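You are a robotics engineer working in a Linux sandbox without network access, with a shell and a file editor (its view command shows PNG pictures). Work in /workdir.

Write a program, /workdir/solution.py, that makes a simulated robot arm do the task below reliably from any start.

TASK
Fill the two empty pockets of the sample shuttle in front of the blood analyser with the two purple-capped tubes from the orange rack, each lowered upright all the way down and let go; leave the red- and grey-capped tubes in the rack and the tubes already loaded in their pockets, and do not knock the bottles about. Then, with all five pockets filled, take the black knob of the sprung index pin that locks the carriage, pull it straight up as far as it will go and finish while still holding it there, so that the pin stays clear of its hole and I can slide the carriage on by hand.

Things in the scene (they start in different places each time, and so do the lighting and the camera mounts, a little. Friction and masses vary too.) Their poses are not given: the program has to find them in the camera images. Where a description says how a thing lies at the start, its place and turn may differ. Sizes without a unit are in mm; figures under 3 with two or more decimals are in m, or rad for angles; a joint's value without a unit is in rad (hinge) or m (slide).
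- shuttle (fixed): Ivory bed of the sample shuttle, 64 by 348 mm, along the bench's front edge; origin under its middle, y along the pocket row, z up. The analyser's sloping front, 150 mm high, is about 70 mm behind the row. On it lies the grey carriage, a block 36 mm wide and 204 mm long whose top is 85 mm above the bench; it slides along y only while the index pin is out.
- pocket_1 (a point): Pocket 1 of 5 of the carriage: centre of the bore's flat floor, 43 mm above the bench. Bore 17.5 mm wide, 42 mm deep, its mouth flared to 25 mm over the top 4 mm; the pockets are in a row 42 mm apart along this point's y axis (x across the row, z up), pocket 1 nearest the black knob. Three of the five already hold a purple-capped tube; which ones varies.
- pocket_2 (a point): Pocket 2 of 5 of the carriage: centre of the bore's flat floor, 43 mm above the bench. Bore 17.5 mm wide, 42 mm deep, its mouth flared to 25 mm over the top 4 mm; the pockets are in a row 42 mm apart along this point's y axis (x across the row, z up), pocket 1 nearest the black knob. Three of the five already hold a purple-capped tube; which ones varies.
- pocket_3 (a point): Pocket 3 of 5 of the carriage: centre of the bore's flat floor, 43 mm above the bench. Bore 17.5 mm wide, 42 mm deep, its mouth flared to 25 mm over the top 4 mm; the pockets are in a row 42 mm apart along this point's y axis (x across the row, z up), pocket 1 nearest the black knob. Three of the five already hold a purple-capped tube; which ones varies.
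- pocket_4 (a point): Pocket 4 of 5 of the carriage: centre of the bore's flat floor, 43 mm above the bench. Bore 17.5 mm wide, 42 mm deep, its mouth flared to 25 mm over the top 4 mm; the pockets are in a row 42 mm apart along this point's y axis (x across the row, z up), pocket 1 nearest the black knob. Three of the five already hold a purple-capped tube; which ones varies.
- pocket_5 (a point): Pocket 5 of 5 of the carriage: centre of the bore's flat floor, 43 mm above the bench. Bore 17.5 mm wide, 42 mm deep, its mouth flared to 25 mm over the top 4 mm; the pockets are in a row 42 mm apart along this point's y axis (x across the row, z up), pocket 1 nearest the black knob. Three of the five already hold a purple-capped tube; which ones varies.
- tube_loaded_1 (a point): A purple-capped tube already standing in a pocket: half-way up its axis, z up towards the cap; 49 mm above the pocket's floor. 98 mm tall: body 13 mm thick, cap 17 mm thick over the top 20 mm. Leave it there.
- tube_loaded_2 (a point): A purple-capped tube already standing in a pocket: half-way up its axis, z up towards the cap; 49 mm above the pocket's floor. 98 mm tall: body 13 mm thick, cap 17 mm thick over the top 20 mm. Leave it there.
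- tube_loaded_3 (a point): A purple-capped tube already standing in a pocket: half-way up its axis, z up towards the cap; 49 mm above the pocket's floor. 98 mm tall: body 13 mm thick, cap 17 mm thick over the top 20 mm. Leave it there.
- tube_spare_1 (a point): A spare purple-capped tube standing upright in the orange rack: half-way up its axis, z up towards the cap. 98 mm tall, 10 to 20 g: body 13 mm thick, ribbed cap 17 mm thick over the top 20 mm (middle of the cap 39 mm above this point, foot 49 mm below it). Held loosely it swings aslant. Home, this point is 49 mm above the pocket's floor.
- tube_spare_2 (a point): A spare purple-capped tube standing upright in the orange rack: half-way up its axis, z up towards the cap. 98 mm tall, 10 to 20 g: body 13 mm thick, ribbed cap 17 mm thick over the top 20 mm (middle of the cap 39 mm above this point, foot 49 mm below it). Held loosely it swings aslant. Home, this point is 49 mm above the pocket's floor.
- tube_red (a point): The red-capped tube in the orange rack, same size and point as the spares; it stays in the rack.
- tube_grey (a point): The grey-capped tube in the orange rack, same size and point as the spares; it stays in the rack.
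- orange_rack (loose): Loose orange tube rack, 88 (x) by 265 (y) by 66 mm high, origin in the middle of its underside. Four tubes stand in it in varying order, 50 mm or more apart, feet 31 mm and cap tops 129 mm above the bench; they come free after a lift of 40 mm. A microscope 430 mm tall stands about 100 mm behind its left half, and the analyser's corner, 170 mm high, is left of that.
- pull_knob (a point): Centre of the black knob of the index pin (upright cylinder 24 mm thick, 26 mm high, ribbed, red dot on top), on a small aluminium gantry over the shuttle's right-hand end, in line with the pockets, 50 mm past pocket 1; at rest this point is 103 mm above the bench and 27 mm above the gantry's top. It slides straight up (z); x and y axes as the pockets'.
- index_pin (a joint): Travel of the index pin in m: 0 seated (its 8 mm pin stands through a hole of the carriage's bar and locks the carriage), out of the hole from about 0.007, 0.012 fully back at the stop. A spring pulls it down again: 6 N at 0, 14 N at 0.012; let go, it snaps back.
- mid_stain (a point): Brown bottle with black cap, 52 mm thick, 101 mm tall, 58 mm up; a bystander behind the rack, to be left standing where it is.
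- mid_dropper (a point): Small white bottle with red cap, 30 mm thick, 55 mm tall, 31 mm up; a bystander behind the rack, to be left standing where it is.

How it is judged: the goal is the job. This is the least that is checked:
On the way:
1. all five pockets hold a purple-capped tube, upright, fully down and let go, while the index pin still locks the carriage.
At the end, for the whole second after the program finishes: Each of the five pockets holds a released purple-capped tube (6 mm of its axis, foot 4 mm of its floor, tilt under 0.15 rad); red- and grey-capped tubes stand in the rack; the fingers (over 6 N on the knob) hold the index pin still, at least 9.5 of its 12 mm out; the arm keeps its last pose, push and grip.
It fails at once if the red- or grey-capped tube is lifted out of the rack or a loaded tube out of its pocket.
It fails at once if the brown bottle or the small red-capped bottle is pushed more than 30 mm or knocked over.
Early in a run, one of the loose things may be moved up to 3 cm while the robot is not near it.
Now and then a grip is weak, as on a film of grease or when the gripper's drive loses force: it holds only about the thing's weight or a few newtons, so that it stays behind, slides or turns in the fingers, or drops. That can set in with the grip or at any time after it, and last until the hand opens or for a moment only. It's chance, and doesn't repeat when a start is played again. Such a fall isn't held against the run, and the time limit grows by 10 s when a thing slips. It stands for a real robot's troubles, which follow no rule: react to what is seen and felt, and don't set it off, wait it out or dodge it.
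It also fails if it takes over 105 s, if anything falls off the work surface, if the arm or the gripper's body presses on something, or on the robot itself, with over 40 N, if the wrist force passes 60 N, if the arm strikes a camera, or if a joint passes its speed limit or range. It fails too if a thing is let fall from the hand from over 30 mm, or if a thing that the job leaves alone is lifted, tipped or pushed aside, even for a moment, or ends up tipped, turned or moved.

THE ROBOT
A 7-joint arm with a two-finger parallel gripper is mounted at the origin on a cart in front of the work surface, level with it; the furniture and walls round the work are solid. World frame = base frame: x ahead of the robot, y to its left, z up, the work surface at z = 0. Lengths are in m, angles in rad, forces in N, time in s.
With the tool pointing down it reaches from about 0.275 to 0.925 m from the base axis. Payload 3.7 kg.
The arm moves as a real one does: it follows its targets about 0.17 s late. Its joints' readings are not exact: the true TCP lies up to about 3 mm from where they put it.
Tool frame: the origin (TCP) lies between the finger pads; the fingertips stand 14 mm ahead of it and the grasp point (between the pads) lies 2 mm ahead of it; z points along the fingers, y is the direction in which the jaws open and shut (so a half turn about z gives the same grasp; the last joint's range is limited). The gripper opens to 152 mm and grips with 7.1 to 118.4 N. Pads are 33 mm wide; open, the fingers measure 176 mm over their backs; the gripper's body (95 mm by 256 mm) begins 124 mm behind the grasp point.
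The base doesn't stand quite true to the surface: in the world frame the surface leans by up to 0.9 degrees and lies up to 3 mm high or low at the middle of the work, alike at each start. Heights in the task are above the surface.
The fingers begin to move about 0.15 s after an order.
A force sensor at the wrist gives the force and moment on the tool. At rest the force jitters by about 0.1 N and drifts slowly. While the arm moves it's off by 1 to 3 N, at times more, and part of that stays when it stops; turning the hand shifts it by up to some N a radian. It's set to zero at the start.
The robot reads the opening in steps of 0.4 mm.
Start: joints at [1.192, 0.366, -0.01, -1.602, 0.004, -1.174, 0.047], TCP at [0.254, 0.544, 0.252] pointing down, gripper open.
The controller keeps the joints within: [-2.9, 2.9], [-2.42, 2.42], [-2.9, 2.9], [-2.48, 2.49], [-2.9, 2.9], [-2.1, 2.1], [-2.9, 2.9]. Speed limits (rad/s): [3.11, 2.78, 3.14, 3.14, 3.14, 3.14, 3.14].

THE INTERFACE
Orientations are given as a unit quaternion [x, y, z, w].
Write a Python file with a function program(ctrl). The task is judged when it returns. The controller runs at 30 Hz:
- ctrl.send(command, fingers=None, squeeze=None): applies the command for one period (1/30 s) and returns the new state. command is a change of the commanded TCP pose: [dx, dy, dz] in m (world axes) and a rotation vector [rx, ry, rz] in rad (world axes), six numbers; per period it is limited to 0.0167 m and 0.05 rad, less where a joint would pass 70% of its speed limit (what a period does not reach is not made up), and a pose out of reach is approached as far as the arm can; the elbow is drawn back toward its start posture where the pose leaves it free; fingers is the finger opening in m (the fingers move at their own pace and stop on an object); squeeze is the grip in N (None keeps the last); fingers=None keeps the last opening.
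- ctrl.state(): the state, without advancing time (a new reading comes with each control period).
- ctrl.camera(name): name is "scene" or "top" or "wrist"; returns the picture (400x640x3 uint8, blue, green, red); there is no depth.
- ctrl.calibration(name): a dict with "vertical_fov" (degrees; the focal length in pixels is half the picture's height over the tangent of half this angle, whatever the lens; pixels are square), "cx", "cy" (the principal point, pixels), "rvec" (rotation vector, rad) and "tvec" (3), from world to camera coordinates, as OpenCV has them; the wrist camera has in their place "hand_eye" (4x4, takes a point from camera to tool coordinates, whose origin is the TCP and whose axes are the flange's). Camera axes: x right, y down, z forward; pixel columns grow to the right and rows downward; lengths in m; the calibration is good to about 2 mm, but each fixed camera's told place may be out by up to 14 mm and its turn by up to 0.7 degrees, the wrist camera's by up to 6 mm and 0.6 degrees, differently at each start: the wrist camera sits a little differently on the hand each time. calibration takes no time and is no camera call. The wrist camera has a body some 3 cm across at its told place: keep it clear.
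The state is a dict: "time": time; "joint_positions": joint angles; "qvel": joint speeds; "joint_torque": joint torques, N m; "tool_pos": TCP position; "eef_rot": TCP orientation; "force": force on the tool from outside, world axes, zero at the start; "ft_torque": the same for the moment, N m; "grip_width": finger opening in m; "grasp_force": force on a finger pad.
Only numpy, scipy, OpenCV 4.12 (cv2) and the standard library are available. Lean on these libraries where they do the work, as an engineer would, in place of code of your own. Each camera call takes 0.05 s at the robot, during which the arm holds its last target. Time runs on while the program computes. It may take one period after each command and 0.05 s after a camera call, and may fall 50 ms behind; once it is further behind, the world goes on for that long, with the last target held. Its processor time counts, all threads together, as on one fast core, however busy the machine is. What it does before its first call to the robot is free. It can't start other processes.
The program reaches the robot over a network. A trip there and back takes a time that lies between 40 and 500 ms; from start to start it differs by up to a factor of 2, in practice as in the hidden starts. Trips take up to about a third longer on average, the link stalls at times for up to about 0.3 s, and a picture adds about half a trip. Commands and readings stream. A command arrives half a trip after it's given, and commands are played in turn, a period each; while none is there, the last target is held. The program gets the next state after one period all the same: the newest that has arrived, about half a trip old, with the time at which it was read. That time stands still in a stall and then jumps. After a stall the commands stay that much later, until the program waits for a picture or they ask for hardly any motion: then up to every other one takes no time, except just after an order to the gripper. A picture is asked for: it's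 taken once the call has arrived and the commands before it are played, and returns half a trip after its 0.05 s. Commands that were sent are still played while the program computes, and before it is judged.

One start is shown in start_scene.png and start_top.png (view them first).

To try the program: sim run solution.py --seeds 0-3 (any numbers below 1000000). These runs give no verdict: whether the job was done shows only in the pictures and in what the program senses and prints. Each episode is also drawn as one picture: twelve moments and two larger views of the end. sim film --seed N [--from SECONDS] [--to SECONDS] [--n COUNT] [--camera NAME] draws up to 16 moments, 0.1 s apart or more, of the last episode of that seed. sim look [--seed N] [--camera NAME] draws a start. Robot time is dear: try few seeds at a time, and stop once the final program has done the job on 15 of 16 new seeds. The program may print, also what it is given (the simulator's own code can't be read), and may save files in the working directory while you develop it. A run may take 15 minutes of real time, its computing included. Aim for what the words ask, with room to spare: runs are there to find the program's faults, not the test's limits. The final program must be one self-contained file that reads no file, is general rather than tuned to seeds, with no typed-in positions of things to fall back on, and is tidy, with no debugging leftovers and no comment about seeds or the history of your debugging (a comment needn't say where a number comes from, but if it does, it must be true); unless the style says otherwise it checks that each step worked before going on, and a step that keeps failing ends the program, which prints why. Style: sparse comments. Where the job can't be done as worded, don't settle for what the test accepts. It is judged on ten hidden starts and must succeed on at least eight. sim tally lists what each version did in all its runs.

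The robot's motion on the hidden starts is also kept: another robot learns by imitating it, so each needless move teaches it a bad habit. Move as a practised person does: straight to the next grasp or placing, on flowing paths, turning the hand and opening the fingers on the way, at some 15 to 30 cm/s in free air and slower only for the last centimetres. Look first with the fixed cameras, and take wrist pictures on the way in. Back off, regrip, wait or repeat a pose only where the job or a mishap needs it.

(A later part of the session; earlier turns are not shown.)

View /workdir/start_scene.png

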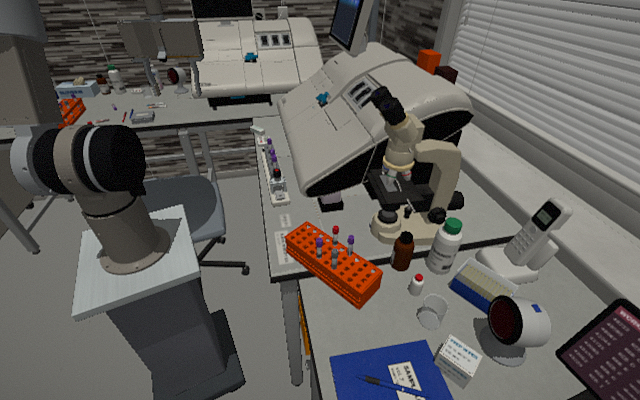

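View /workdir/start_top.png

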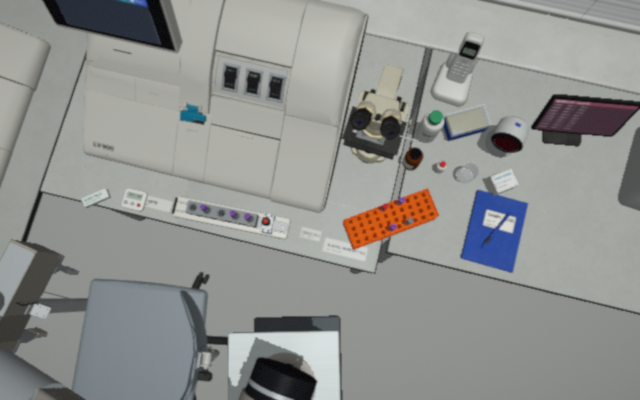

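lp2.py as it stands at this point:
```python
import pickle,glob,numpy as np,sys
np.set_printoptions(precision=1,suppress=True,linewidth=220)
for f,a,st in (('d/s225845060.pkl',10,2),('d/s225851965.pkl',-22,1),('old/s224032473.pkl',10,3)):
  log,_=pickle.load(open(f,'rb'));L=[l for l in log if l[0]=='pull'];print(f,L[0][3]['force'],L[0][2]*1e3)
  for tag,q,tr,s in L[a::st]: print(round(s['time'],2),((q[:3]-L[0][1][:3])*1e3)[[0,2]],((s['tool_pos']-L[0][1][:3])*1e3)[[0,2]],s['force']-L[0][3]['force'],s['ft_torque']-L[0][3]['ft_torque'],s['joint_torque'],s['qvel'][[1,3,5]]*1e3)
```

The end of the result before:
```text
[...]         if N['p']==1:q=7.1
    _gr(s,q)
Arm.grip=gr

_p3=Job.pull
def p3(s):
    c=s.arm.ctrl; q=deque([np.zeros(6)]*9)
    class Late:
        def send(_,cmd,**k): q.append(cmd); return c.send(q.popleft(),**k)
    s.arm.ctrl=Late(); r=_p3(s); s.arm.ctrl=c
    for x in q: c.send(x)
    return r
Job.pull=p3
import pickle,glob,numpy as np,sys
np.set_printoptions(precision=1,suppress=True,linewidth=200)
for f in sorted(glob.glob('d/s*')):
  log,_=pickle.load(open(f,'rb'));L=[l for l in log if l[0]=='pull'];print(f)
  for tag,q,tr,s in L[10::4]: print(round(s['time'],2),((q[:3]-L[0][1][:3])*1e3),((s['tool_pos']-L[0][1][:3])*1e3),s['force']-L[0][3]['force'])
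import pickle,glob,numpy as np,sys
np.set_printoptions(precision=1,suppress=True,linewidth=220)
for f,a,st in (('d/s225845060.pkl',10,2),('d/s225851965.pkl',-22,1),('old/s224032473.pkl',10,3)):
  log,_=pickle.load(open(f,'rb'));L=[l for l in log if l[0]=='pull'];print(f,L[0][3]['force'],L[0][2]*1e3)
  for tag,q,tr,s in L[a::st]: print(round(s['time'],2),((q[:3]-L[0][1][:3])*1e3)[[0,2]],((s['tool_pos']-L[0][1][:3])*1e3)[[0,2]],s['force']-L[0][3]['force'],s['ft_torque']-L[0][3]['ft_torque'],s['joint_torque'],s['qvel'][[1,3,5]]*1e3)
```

```bash
cd /workdir && sed -n 340,402p solution.py; ls -la d old | head -80; python lp2.py | head -150
```

```text
        self.recent.append(target)

    def move(self, legs, fingers=None, until=None, blend=0.45):
        """Flow through (pose, speed) legs with rounded corners; True if `until` cut the move short."""
        points, times = [self.pose], [0.0]
        for point, speed in legs:
            change = point - points[-1]
            times.append(times[-1] + max(np.linalg.norm(change[:3]) / speed,
                                         np.linalg.norm(change[3:]) / TURN_RATE, 1e-4))
            points.append(point)
        count = round(blend / DT)
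        window = np.hanning(count + 3)[1:-1]
        clock = np.arange(1 - count, np.ceil(times[-1] / DT) + count + 1) * DT
        path = [np.convolve(np.interp(clock, times, column), window / window.sum(), "valid")
                for column in np.transpose(points)]
        for target in np.transpose(path):
            self.step(target, fingers)
            if until and until():
                return True
        return False

    def wait(self, until, seconds):
        for _ in range(round(seconds / DT)):
            if until():
                return True
            self.step(self.pose)
        return until()

    def arrive(self, within=0.004):
        if not self.wait(lambda: np.linalg.norm(self.position - self.pose[:3]) < within, 2.5):
            raise Failure("the hand does not reach its target")

    def halt(self, fingers=None):
        """Stop a descent by taking the target back up to where the hand is."""
        self.step(pose(self.pose, self.position[2], *self.pose[3:]), fingers)

    def grip(self, squeeze):
        self.squeeze = squeeze
        self.step(self.pose, fingers=0.0)
        self.wait(lambda: self.state["grasp_force"] > 0.3 or self.width < 0.005, 1.5)
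        self.step(self.pose)

    def release(self, opening):
        self.step(self.pose, fingers=opening)
        if not self.wait(lambda: self.width > opening - 0.008, 2.0):
            raise Failure("the fingers do not open")

    def look(self):
        """A wrist picture from the pose last commanded."""
        self.arrive(0.003)
        image = self.ctrl.camera("wrist")
        self.state = self.ctrl.state()
        hand = Rotation.from_quat(self.state["eef_rot"]).as_matrix()
        return View(image, self.calibration, hand @ self.mount[0], self.position + hand @ self.mount[1])

    def in_hand(self, view):
        return View(view.image, self.calibration, *self.mount)


def top_view(ctrl):
    calibration = ctrl.calibration("top")
    rotation = Rotation.from_rotvec(np.ravel(calibration["rvec"])).inv().as_matrix()
    return View(ctrl.camera("top"), calibration, rotation, -rotation @ np.ravel(calibration["tvec"]))
d:
total 61272
drwxr-xr-x 2 agent agent     4096 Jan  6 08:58 .
drwxr-xr-x 6 agent agent     4096 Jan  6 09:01 ..
-rw-r--r-- 1 agent agent  2305516 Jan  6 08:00 p17992224126.pkl
-rw-r--r-- 1 agent agent  2305516 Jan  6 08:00 p17992224127.pkl
-rw-r--r-- 1 agent agent  2305516 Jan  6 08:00 p17992224128.pkl
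-rw-r--r-- 1 agent agent  2305516 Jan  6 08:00 p17992224129.pkl
-rw-r--r-- 1 agent agent  2305516 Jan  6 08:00 p17992224200.pkl
-rw-r--r-- 1 agent agent  2305516 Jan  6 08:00 p17992224208.pkl
-rw-r--r-- 1 agent agent  9397682 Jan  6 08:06 q179922279619.pkl
-rw-r--r-- 1 agent agent  9392967 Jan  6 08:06 q179922279804.pkl
-rw-r--r-- 1 agent agent    69085 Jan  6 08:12 r179922316602.pkl
-rw-r--r-- 1 agent agent 12176054 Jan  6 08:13 r179922323076.pkl
-rw-r--r-- 1 agent agent  5930728 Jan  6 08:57 s225845060.pkl
-rw-r--r-- 1 agent agent  5983156 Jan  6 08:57 s225851965.pkl
-rw-r--r-- 1 agent agent  5936518 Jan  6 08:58 s225909686.pkl

old:
total 152348
drwxr-xr-x 2 agent agent    4096 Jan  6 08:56 .
drwxr-xr-x 6 agent agent    4096 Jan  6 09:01 ..
-rw-r--r-- 1 agent agent 3376902 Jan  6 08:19 s223571392.pkl
-rw-r--r-- 1 agent agent 6648056 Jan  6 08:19 s223592458.pkl
-rw-r--r-- 1 agent agent 6657174 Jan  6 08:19 s223596164.pkl
-rw-r--r-- 1 agent agent 6669759 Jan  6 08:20 s223600542.pkl
-rw-r--r-- 1 agent agent 5917629 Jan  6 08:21 s223705888.pkl
-rw-r--r-- 1 agent agent 5934322 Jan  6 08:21 s223706819.pkl
-rw-r--r-- 1 agent agent 5952842 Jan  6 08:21 s223718662.pkl
-rw-r--r-- 1 agent agent 6775103 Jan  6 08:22 s223727347.pkl
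-rw-r--r-- 1 agent agent 5958753 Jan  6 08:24 s223887029.pkl
-rw-r--r-- 1 agent agent 5984533 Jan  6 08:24 s223888289.pkl
-rw-r--r-- 1 agent agent 5954452 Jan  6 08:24 s223890167.pkl
-rw-r--r-- 1 agent agent 5977336 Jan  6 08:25 s223900440.pkl
-rw-r--r-- 1 agent agent 5910522 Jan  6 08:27 s224023085.pkl
-rw-r--r-- 1 agent agent 5940517 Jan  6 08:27 s224031823.pkl
-rw-r--r-- 1 agent agent 5970509 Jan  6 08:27 s224032473.pkl
-rw-r--r-- 1 agent agent 5945666 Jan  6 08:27 s224032503.pkl
-rw-r--r-- 1 agent agent 1831576 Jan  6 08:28 s224127721.pkl
-rw-r--r-- 1 agent agent 5099497 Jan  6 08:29 s224187748.pkl
-rw-r--r-- 1 agent agent 4349764 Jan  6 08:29 s224194157.pkl
-rw-r--r-- 1 agent agent 7700451 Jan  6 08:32 s224378861.pkl
-rw-r--r-- 1 agent agent 8540950 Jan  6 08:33 s224395884.pkl
-rw-r--r-- 1 agent agent 6790469 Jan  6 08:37 s224646461.pkl
-rw-r--r-- 1 agent agent 6819730 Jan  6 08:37 s224648762.pkl
-rw-r--r-- 1 agent agent 7353915 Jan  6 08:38 s224734922.pkl
-rw-r--r-- 1 agent agent 5963407 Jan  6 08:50 s225437661.pkl
-rw-r--r-- 1 agent agent 5923280 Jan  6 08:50 s225439288.pkl
d/s225845060.pkl [ 1.9 -0.7 -0.4] [-0.2  0.4  0. ]
27.8 [0. 0.] [-0.3  1.1] [0.5 0.1 0.6] [ 0. -0.  0.] [ 16.8   4.4 -12.4   5.6   3.2   2.5  -0.8] [ 0.   0.8 -1.1]
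27.88 [0. 0.] [-0.3  1. ] [0.7 0.2 0.5] [-0. -0.  0.] [ 16.8   3.4 -12.3   7.    3.3   2.4  -0.8] [10.4 -0.2  0.9]
27.93 [0. 0.] [-0.5  0.7] [ 0.6 -0.1  0.4] [-0. -0.  0.] [ 17.   -1.8 -12.4   8.2   3.3   2.3  -0.8] [14.9 -0.   0.8]
28.0 [0. 0.] [0.2 0.5] [ 9.7 -0.9  3.9] [ 0.1 -0.8  0.1] [ 17.6  -3.3 -12.6   9.6   3.4  -0.3  -0.7] [ 9.5 -9.2 66.3]
28.07 [0.  0.7] [0.  0.3] [4.  1.  7.3] [ 0.4 -0.7  0.1] [ 17.2  -0.2 -12.5  10.8   3.7   0.8  -0.8] [3.1 8.6 0.6]
28.13 [0.1 2. ] [0.  0.3] [4.2 0.9 7.8] [ 0.2 -0.9  0. ] [ 16.4   1.3 -13.2  11.3   3.9   0.7  -0.7] [ 0.7 -0.   0.5]
28.19 [0.2 3.3] [-0.   0.3] [4.7 1.3 7.6] [ 0.3 -1.   0. ] [ 16.2   1.7 -13.4  11.8   4.1   0.7  -0.8] [ 1.5 -0.3  1.4]
28.27 [0.3 4.7] [-0.   0.3] [ 5.1 -0.7  9.7] [-0.2 -1.1  0. ] [ 16.8   2.1 -12.8  12.3   3.7   0.7  -0.8] [ 1.1 -0.2  2. ]
28.33 [0.4 6. ] [-0.1  0.2] [6.  0.1 9.9] [ 0.1 -1.4  0. ] [ 16.5   2.6 -13.1  12.9   3.4   0.6  -0.7] [ 1.6 -0.   2.5]
28.4 [0.5 7.3] [-0.1  0.2] [7.1 0.3 9.9] [ 0.1 -1.6  0. ] [ 16.6  -1.  -13.5  14.4   3.3   0.1  -0.8] [-0.5 -0.1  0.9]
28.47 [0.7 8.7] [-0.1  0.2] [7.6 0.4 8.9] [ 0.1 -1.8  0. ] [ 16.5 -11.3 -13.7  17.2   3.3  -1.   -0.8] [ 0.2 -1.4  1.6]
28.53 [ 0.8 10. ] [-0.1  0.3] [8.1 0.  7.9] [ 0.1 -2.   0. ] [ 16.3 -23.1 -13.8  20.4   3.2  -2.7  -0.8] [-0.4 -0.7  1.6]
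28.61 [ 1. 11.] [-0.1  0.3] [7.1 1.  5. ] [ 0.3 -1.7  0. ] [ 16.2 -36.9 -13.9  22.2   3.1  -4.8  -0.7] [ 1.2 12.3 -6.8]
28.67 [ 1.1 11.4] [-0.1  0.5] [ 8.3  1.2 -3.1] [ 0.3 -2.   0. ] [ 15.9 -47.6 -14.6  23.9   2.9  -5.3  -0.6] [  0.5  12.2 -21. ]
28.74 [ 1.3 11.6] [-0.1  0.9] [ 8.8  0.  -6.6] [-0.1 -2.2  0. ] [ 16.3 -61.2 -14.5  24.2   2.7  -6.1  -0.5] [  0.5  22.4 -38.5]
28.8 [ 1.5 11.7] [-0.1  1.3] [ 9.3 -0.4 -6.6] [-0.1 -2.4  0. ] [ 16.4 -71.6 -14.4  23.7   2.5  -6.1  -0.3] [ -0.1  26.4 -46.7]
28.88 [ 1.7 11.7] [-0.1  1.9] [ 9.8 -0.5 -7.3] [-0.3 -2.5  0. ] [ 16.5 -84.1 -14.3  23.4   2.3  -6.3  -0.2] [ -0.5  26.4 -47.6]
28.93 [ 1.9 11.8] [-0.   2.6] [ 9.2 -1.2 -7.7] [-0.4 -2.5  0. ] [ 16.7 -78.9 -14.1  23.6   2.2  -6.4  -0.2] [-16.8  22.3 -47.3]
29.0 [ 2.  11.9] [-0.   3.6] [ 8.9 -1.4 -8.1] [-0.4 -2.4  0. ] [ 16.7 -74.4 -13.8  23.9   2.1  -6.2  -0. ] [-19.7  17.3 -38.3]
29.07 [ 2.2 11.9] [0.  4.3] [ 9.  -1.4 -8. ] [-0.5 -2.3  0. ] [ 16.7 -72.9 -13.7  24.3   2.1  -6.    0. ] [-11.5  12.1 -24.5]
29.12 [ 2.4 12.1] [0.  4.7] [ 8.4 -1.6 -8.3] [-0.5 -2.3  0. ] [ 16.8 -73.5 -13.7  24.5   2.   -6.    0. ] [ -3.6   8.7 -16.7]
29.2 [ 2.6 12.6] [0.  4.9] [ 8.2 -1.4 -9.1] [-0.4 -2.3  0. ] [ 16.8 -73.9 -13.7  24.9   2.1  -6.   -0. ] [  0.1   7.4 -11.1]
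29.26 [ 2.7 13.5] [0.1 5. ] [ 8.  -1.2 -8.9] [-0.4 -2.2  0. ] [ 16.8 -72.7 -13.7  25.2   2.2  -5.9  -0.1] [ -0.8   5.9 -10. ]
29.34 [ 2.9 14.5] [0.1 5.2] [ 7.7 -1.1 -9.1] [-0.4 -2.1  0. ] [ 16.8 -71.  -13.8  25.5   2.3  -5.6  -0.1] [ 0.3  5.6 -9.6]
29.4 [ 3.  15.6] [0.1 5.3] [ 7.2 -0.8 -9.2] [-0.3 -2.   0. ] [ 16.7 -69.9 -13.7  25.9   2.4  -5.5  -0. ] [-0.5  5.8 -9.1]
29.47 [ 3.2 16.6] [0.1 5.4] [ 6.9 -0.6 -9.3] [-0.3 -2.   0. ] [ 16.7 -69.5 -13.9  26.2   2.5  -5.4  -0.1] [  0.9   6.5 -11.7]
29.53 [ 3.3 17.4] [0.1 5.6] [ 6.6 -0.8 -9.2] [-0.2 -1.9  0. ] [ 16.7 -72.2 -13.9  26.5   2.5  -5.4  -0.1] [  0.3   8.5 -14.9]
29.6 [ 3.4 17.8] [0.1 5.8] [ 6.7 -0.8 -9.2] [-0.2 -2.   0. ] [ 16.8 -77.7 -13.9  26.6   2.5  -5.3  -0.1] [  0.2  13.8 -25. ]
29.67 [ 3.6 17.9] [0.1 6.1] [ 6.3 -0.7 -9.6] [-0.3 -2.   0. ] [ 16.8 -85.1 -13.9  26.7   2.3  -5.4  -0.1] [ -0.1  18.1 -31.4]
29.74 [ 3.7 18. ] [0.2 6.9] [  6.   -1.  -10.4] [-0.4 -1.9  0. ] [ 17.  -80.5 -13.7  27.1   2.1  -5.4   0. ] [-18.   17.8 -39.9]
29.8 [ 3.8 18. ] [0.2 7.7] [  5.8  -1.1 -10.3] [-0.4 -1.8  0. ] [ 17.  -77.8 -13.5  27.3   2.   -5.2   0.1] [-21.   18.4 -43.4]
29.87 [ 3.9 18.1] [0.2 8.7] [  5.6  -0.9 -11.3] [-0.5 -1.8  0. ] [ 17.  -76.2 -13.3  27.6   1.9  -5.1   0.1] [-19.4  16.5 -37.3]
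29.93 [ 4.  18.2] [0.2 9.5] [  5.3  -1.3 -12. ] [-0.5 -1.7  0. ] [ 17.1 -75.6 -13.2  27.9   1.7  -5.    0.1] [-14.   13.7 -28.4]
30.0 [ 4.1 18.2] [ 0.3 10.1] [  5.   -1.4 -12. ] [-0.5 -1.7  0. ] [ 17.1 -75.6 -13.2  28.2   1.7  -5.    0.3] [ -7.8   9.7 -17.6]
30.07 [ 4.2 18.3] [ 0.3 10.4] [  5.2  -1.1 -13.3] [-0.5 -1.7  0. ] [ 17.1 -81.8 -13.4  29.8   1.6  -5.2   0.3] [ -4.3  16.5 -30.8]
30.13 [ 4.3 18.4] [ 0.3 11.3] [  4.8  -1.  -13.9] [-0.5 -1.5  0.1] [ 17.3 -84.9 -13.3  30.1   1.3  -4.7   0.5] [-20.6  32.  -62. ]
30.2 [ 4.4 18.4] [ 0.4 12.8] [  2.4  -0.5 -14.4] [-0.3 -1.   0.1] [ 17.1 -82.3 -13.1  31.2   0.9  -3.8   0.7] [-33.   28.3 -62.6]
30.27 [ 4.4 18.4] [ 0.5 13.5] [  5.9   4.1 -53.1] [ 0.9 -2.1  0. ] [ 14.6 -89.8 -14.3  38.4   0.7  -5.    0.9] [-16.4  -1.   -3.9]
30.33 [ 4.4 18.2] [ 0.5 13.7] [  6.    2.9 -60.7] [ 0.5 -2.  -0. ] [ 15.  -96.  -14.7  39.1   0.7  -5.1   0.8] [-0.4  0.8 -0.8]
d/s225851965.pkl [ 1.2  0.2 -0.4] [-0.   0.2  0. ]
32.88 [ 5. 19.] [1.  8.7] [  6.7   0.2 -10.8] [ 0.1 -2.2  0. ] [ 16.6 -78.  -14.1  26.7   3.2  -5.7  -0.6] [-13.2  15.1 -32.5]
32.92 [ 5. 19.] [1.  9.2] [  6.6   0.2 -10.7] [ 0.  -2.2  0. ] [ 16.6 -77.9 -14.   26.9   3.2  -5.7  -0.6] [-12.2  15.2 -30.1]
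32.95 [ 5.1 19. ] [1.  9.5] [  6.5   0.2 -11. ] [ 0.  -2.1  0. ] [ 16.6 -77.8 -14.   27.1   3.2  -5.6  -0.6] [-10.6  13.7 -26.7]
32.98 [ 5.2 19.1] [1.  9.8] [  6.4   0.3 -11.3] [ 0.  -2.1  0. ] [ 16.7 -78.1 -14.   27.3   3.2  -5.6  -0.6] [ -8.5  12.7 -26.6]
33.01 [ 5.2 19.1] [ 1. 10.] [  5.9   0.1 -11.6] [ 0.  -2.1  0. ] [ 16.7 -78.4 -14.   27.4   3.1  -5.6  -0.5] [ -7.1  14.  -23.7]
33.04 [ 5.3 19.1] [ 1.1 10.2] [  5.9   0.2 -11.7] [-0.  -2.1  0. ] [ 16.7 -78.6 -14.   27.5   3.2  -5.4  -0.6] [ -6.6  12.5 -23.2]
33.08 [ 5.3 19.2] [ 1.1 10.4] [  5.7   0.1 -12. ] [-0. -2.  0.] [ 16.7 -78.7 -13.9  27.7   3.2  -5.4  -0.5] [ -5.2  11.1 -22.4]
33.12 [ 5.4 19.2] [ 1.1 10.6] [  5.4   0.3 -12. ] [-0. -2.  0.] [ 16.7 -78.6 -13.9  27.8   3.2  -5.4  -0.5] [ -4.3  10.5 -18. ]
33.13 [ 5.4 19.2] [ 1.1 10.7] [  5.4   0.1 -11.9] [-0. -2.  0.] [ 16.7 -78.6 -13.9  27.9   3.2  -5.3  -0.6] [ -2.5  11.  -17.6]
33.17 [ 5.5 19.3] [ 1.1 10.9] [  5.4   0.1 -12.6] [-0. -2.  0.] [ 16.7 -78.6 -13.9  28.    3.3  -5.4  -0.5] [ -1.4   8.2 -13.9]
33.21 [ 5.6 19.3] [ 1.1 11. ] [  5.1   0.1 -12.5] [-0.  -1.9  0. ] [ 16.8 -78.7 -13.9  28.1   3.3  -5.3  -0.6] [  0.1   6.6 -13.4]
33.25 [ 5.6 19.3] [ 1.1 11.1] [  4.9   0.1 -12.5] [-0.  -1.9  0. ] [ 16.7 -78.4 -13.9  28.3   3.4  -5.2  -0.6] [  0.    7.2 -11. ]
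33.28 [ 5.6 19.4] [ 1.1 11.1] [  4.9   0.  -12.5] [ 0.  -1.9  0. ] [ 16.7 -78.  -13.9  28.3   3.3  -5.2  -0.6] [ -0.2   4.6 -11.1]
33.32 [ 5.7 19.4] [ 1.1 11.2] [  4.7   0.1 -12.6] [-0.  -1.9  0. ] [ 16.6 -77.5 -13.9  28.5   3.4  -5.1  -0.5] [-0.4  5.6 -9.9]
33.34 [ 5.7 19.4] [ 1.1 11.3] [  4.6   0.3 -12.8] [ 0.  -1.8  0. ] [ 16.8 -77.1 -13.9  28.7   3.4  -5.   -0.6] [-0.7  6.6 -9.2]
33.38 [ 5.8 19.5] [ 1.1 11.3] [  4.5   0.3 -12.9] [ 0.  -1.8  0. ] [ 16.8 -76.2 -14.   29.    3.5  -5.   -0.7] [ 0.5  6.  -9.7]
33.41 [ 5.8 19.6] [ 1.1 11.4] [  4.4   0.2 -12.8] [ 0.  -1.8  0. ] [ 16.8 -78.2 -14.   29.6   3.5  -5.1  -0.6] [  0.1   8.7 -15.3]
33.45 [ 5.9 19.7] [ 1.1 11.6] [  4.4   0.6 -13.1] [ 0.  -1.8  0. ] [ 16.7 -89.3 -14.1  30.4   3.6  -5.2  -0.7] [ -1.2  27.5 -44.5]
33.48 [ 5.9 19.7] [ 1.2 12.1] [  3.7   0.2 -13.7] [ 0.  -1.6  0.1] [ 16.9 -89.7 -14.2  30.5   3.7  -4.8  -0.6] [-17.2  35.4 -65.7]
33.52 [ 5.9 19.8] [ 1.2 12.7] [  2.7  -0.2 -13.9] [ 0.  -1.3  0. ] [ 16.9 -87.7 -14.1  30.9   3.9  -4.3  -0.6] [-27.5  35.2 -70.5]
33.55 [ 6.  19.8] [ 1.3 13.5] [  2.5  -0.7 -21.9] [ 0.1 -1.3  0.1] [ 17.3 -85.1 -13.4  31.7   2.9  -3.9  -0.6] [-30.1  21.2 -46.6]
33.58 [ 6.  19.8] [ 1.3 14. ] [  4.1  -0.8 -43.2] [-0.2 -1.8  0.1] [ 16.9 -89.2 -14.4  37.1   2.1  -4.8  -0.6] [-24.8  -2.9  -6.9]
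old/s224032473.pkl [-1.6  0.3  0. ] [0.  0.4 0. ]
28.86 [0. 0.] [0.4 1.1] [-0.3 -0.3 -0.1] [-0. -0. -0.] [ 16.8  -2.7 -12.8   4.    3.2   2.4  -0.8] [ 0.1 -1.3  1.6]
28.97 [0.  0.8] [0.5 1.1] [ 1.3  0.9 -1.7] [ 0.3 -0.1 -0. ] [ 16.5   0.1 -13.5   4.2   3.7   2.1  -0.8] [-1.7  0.   1.1]
29.06 [0.  3.3] [0.5 1.1] [ 1.7 -0.5 -1.9] [-0.  -0.4 -0. ] [ 17.1   2.7 -13.2   4.3   3.3   2.   -0.8] [1.  0.5 0.2]
29.16 [0.1 5.8] [0.4 1. ] [2.8 1.4 3.5] [ 0.5 -0.7 -0. ] [ 16.8 -10.7 -13.5   7.    3.1   0.7  -0.7] [-1.6  0.6  0.5]
29.26 [0.2 8.3] [0.4 1. ] [3.9 2.  1.5] [ 0.7 -0.9 -0. ] [ 16.2 -34.7 -14.2  13.3   2.9  -2.8  -0.7] [ 1.4 -0.6  1.3]
29.36 [ 0.4 10.6] [0.3 1.1] [ 8.6  3.  -2.5] [ 1.  -2.3 -0. ] [ 15.8 -61.1 -15.1  20.6   2.7  -6.2  -0.6] [-0.3  0.6 -5.6]
29.47 [ 0.7 13. ] [0.2 1.4] [12.5  2.6 -6.7] [ 0.8 -3.4 -0.1] [ 16.2 -84.2 -15.2  21.6   2.3  -7.9  -0.5] [  0.4  26.  -47.4]
29.56 [ 1.  15.1] [0.2 2.7] [12.2  2.7 -7.6] [ 0.7 -3.5 -0.1] [ 16.5 -83.5 -15.   21.3   2.1  -8.   -0.4] [-23.7  27.7 -59.7]
29.66 [ 1.4 16.7] [0.2 4.9] [12.4  1.4 -8.7] [ 0.6 -3.4 -0.1] [ 16.6 -79.6 -14.5  22.1   1.8  -7.9  -0.3] [-30.8  27.  -61.5]
29.76 [ 1.8 17.6] [0.3 7.1] [ 11.4   1.5 -10.2] [ 0.4 -3.4 -0.1] [ 16.9 -78.7 -14.2  22.8   1.6  -7.8  -0.1] [-25.6  25.1 -55.5]
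29.87 [ 2.1 18.2] [0.3 9. ] [ 10.9   0.5 -11.2] [ 0.3 -3.3 -0.1] [ 17.  -78.7 -14.   23.6   1.3  -7.6  -0.1] [-16.8  21.7 -44.5]
29.96 [ 2.4 18.7] [ 0.3 10.1] [ 10.7   0.3 -11.7] [ 0.2 -3.3 -0. ] [ 17.  -79.4 -14.   24.2   1.3  -7.4  -0. ] [ -9.1  16.3 -32.5]
30.06 [ 2.8 19.2] [ 0.4 10.8] [ 10.5   0.3 -12.6] [ 0.2 -3.2 -0. ] [ 17.  -80.5 -14.   24.7   1.3  -7.3   0. ] [ -4.1  13.8 -24.9]
30.11 [ 3.1 19.5] [ 0.4 11.1] [  9.9   0.7 -12.8] [ 0.2 -3.1 -0. ] [ 17.  -80.8 -14.   25.    1.3  -7.2  -0. ] [ -3.1  11.8 -21.7]
30.25 [ 3.2 19.6] [ 0.4 11.8] [  9.3   0.6 -12.8] [ 0.3 -2.9 -0. ] [ 16.8 -81.2 -14.2  25.7   1.4  -6.9  -0. ] [ -0.6  11.8 -19.8]
30.37 [ 3.5 19.8] [ 0.5 12.1] [  8.6   0.8 -13.2] [ 0.3 -2.8 -0.1] [ 16.9 -81.2 -14.3  26.1   1.4  -6.7  -0.1] [  0.8   8.8 -13.1]
30.47 [ 3.8 20. ] [ 0.5 12.4] [  8.3   1.3 -13.6] [ 0.4 -2.7 -0. ] [ 16.7 -80.5 -14.4  26.5   1.5  -6.5  -0.2] [ -0.5   6.3 -12.8]
30.57 [ 4.  20.1] [ 0.5 12.6] [  7.7   1.3 -13.6] [ 0.4 -2.6 -0. ] [ 16.5 -79.4 -14.5  27.    1.6  -6.3  -0.2] [ -1.1   6.9 -10.8]
30.66 [ 4.2 20.2] [ 0.6 12.8] [  7.2   1.  -13.6] [ 0.4 -2.5 -0. ] [ 16.5 -78.2 -14.5  27.3   1.7  -6.2  -0.3] [  0.6   6.4 -10.1]
30.76 [ 4.5 20.4] [ 0.6 13. ] [  6.7   1.5 -13.7] [ 0.4 -2.4 -0. ] [ 16.5 -76.9 -14.5  27.8   1.7  -6.   -0.2] [-0.2  7.2 -9.5]
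30.87 [ 4.7 20.5] [ 0.6 13.1] [  6.1   1.5 -13.8] [ 0.4 -2.2 -0. ] [ 16.4 -75.5 -14.5  28.2   1.7  -5.8  -0.3] [ 0.5  5.  -7.6]
30.97 [ 4.8 20.6] [ 0.6 13.3] [  5.8   1.5 -14. ] [ 0.4 -2.1 -0. ] [ 16.5 -74.4 -14.5  28.5   1.8  -5.6  -0.3] [ 0.8  5.5 -8.9]
30.99 [ 5.  20.7] [ 0.6 13.3] [  5.9   1.5 -14.7] [ 0.4 -2.1 -0. ] [ 16.4 -74.2 -14.5  28.6   1.9  -5.6  -0.4] [ 0.2  4.1 -5.4]
31.16 [ 5.  20.7] [ 0.6 13.4] [  5.9   1.8 -19.4] [ 0.4 -2.2 -0.1] [ 16.3 -72.9 -14.8  30.1   1.9  -5.8  -0.4] [ 0.2  2.5 -3.9]
31.26 [ 5.  20.7] [ 0.6 13.5] [  6.    1.5 -20.8] [ 0.4 -2.3 -0. ] [ 16.5 -72.6 -14.8  30.5   2.   -5.8  -0.4] [-0.5  0.  -0.5]
31.36 [ 5.  20.7] [ 0.6 13.5] [  6.1   1.6 -22.5] [ 0.4 -2.3 -0. ] [ 16.5 -72.  -15.1  30.9   2.1  -5.9  -0.4] [-0.7  0.4 -1.3]
31.47 [ 5.  20.7] [ 0.6 13.5] [  6.2   1.9 -23.8] [ 0.5 -2.3 -0. ] [ 16.3 -71.5 -15.2  31.1   2.2  -5.9  -0.4] [-0.3  0.3  1.5]
31.57 [ 5.  20.7] [ 0.6 13.5] [  6.3   2.  -24.5] [ 0.5 -2.3 -0. ] [ 16.3 -71.2 -15.3  31.3   2.3  -5.9  -0.5] [1.3 0.8 0.8]
31.66 [ 5.  20.7] [ 0.6 13.5] [  6.5   2.2 -24.7] [ 0.5 -2.4 -0. ] [ 16.2 -70.9 -15.3  31.4   2.3  -5.9  -0.5] [ 1.1 -0.6  1.8]
```

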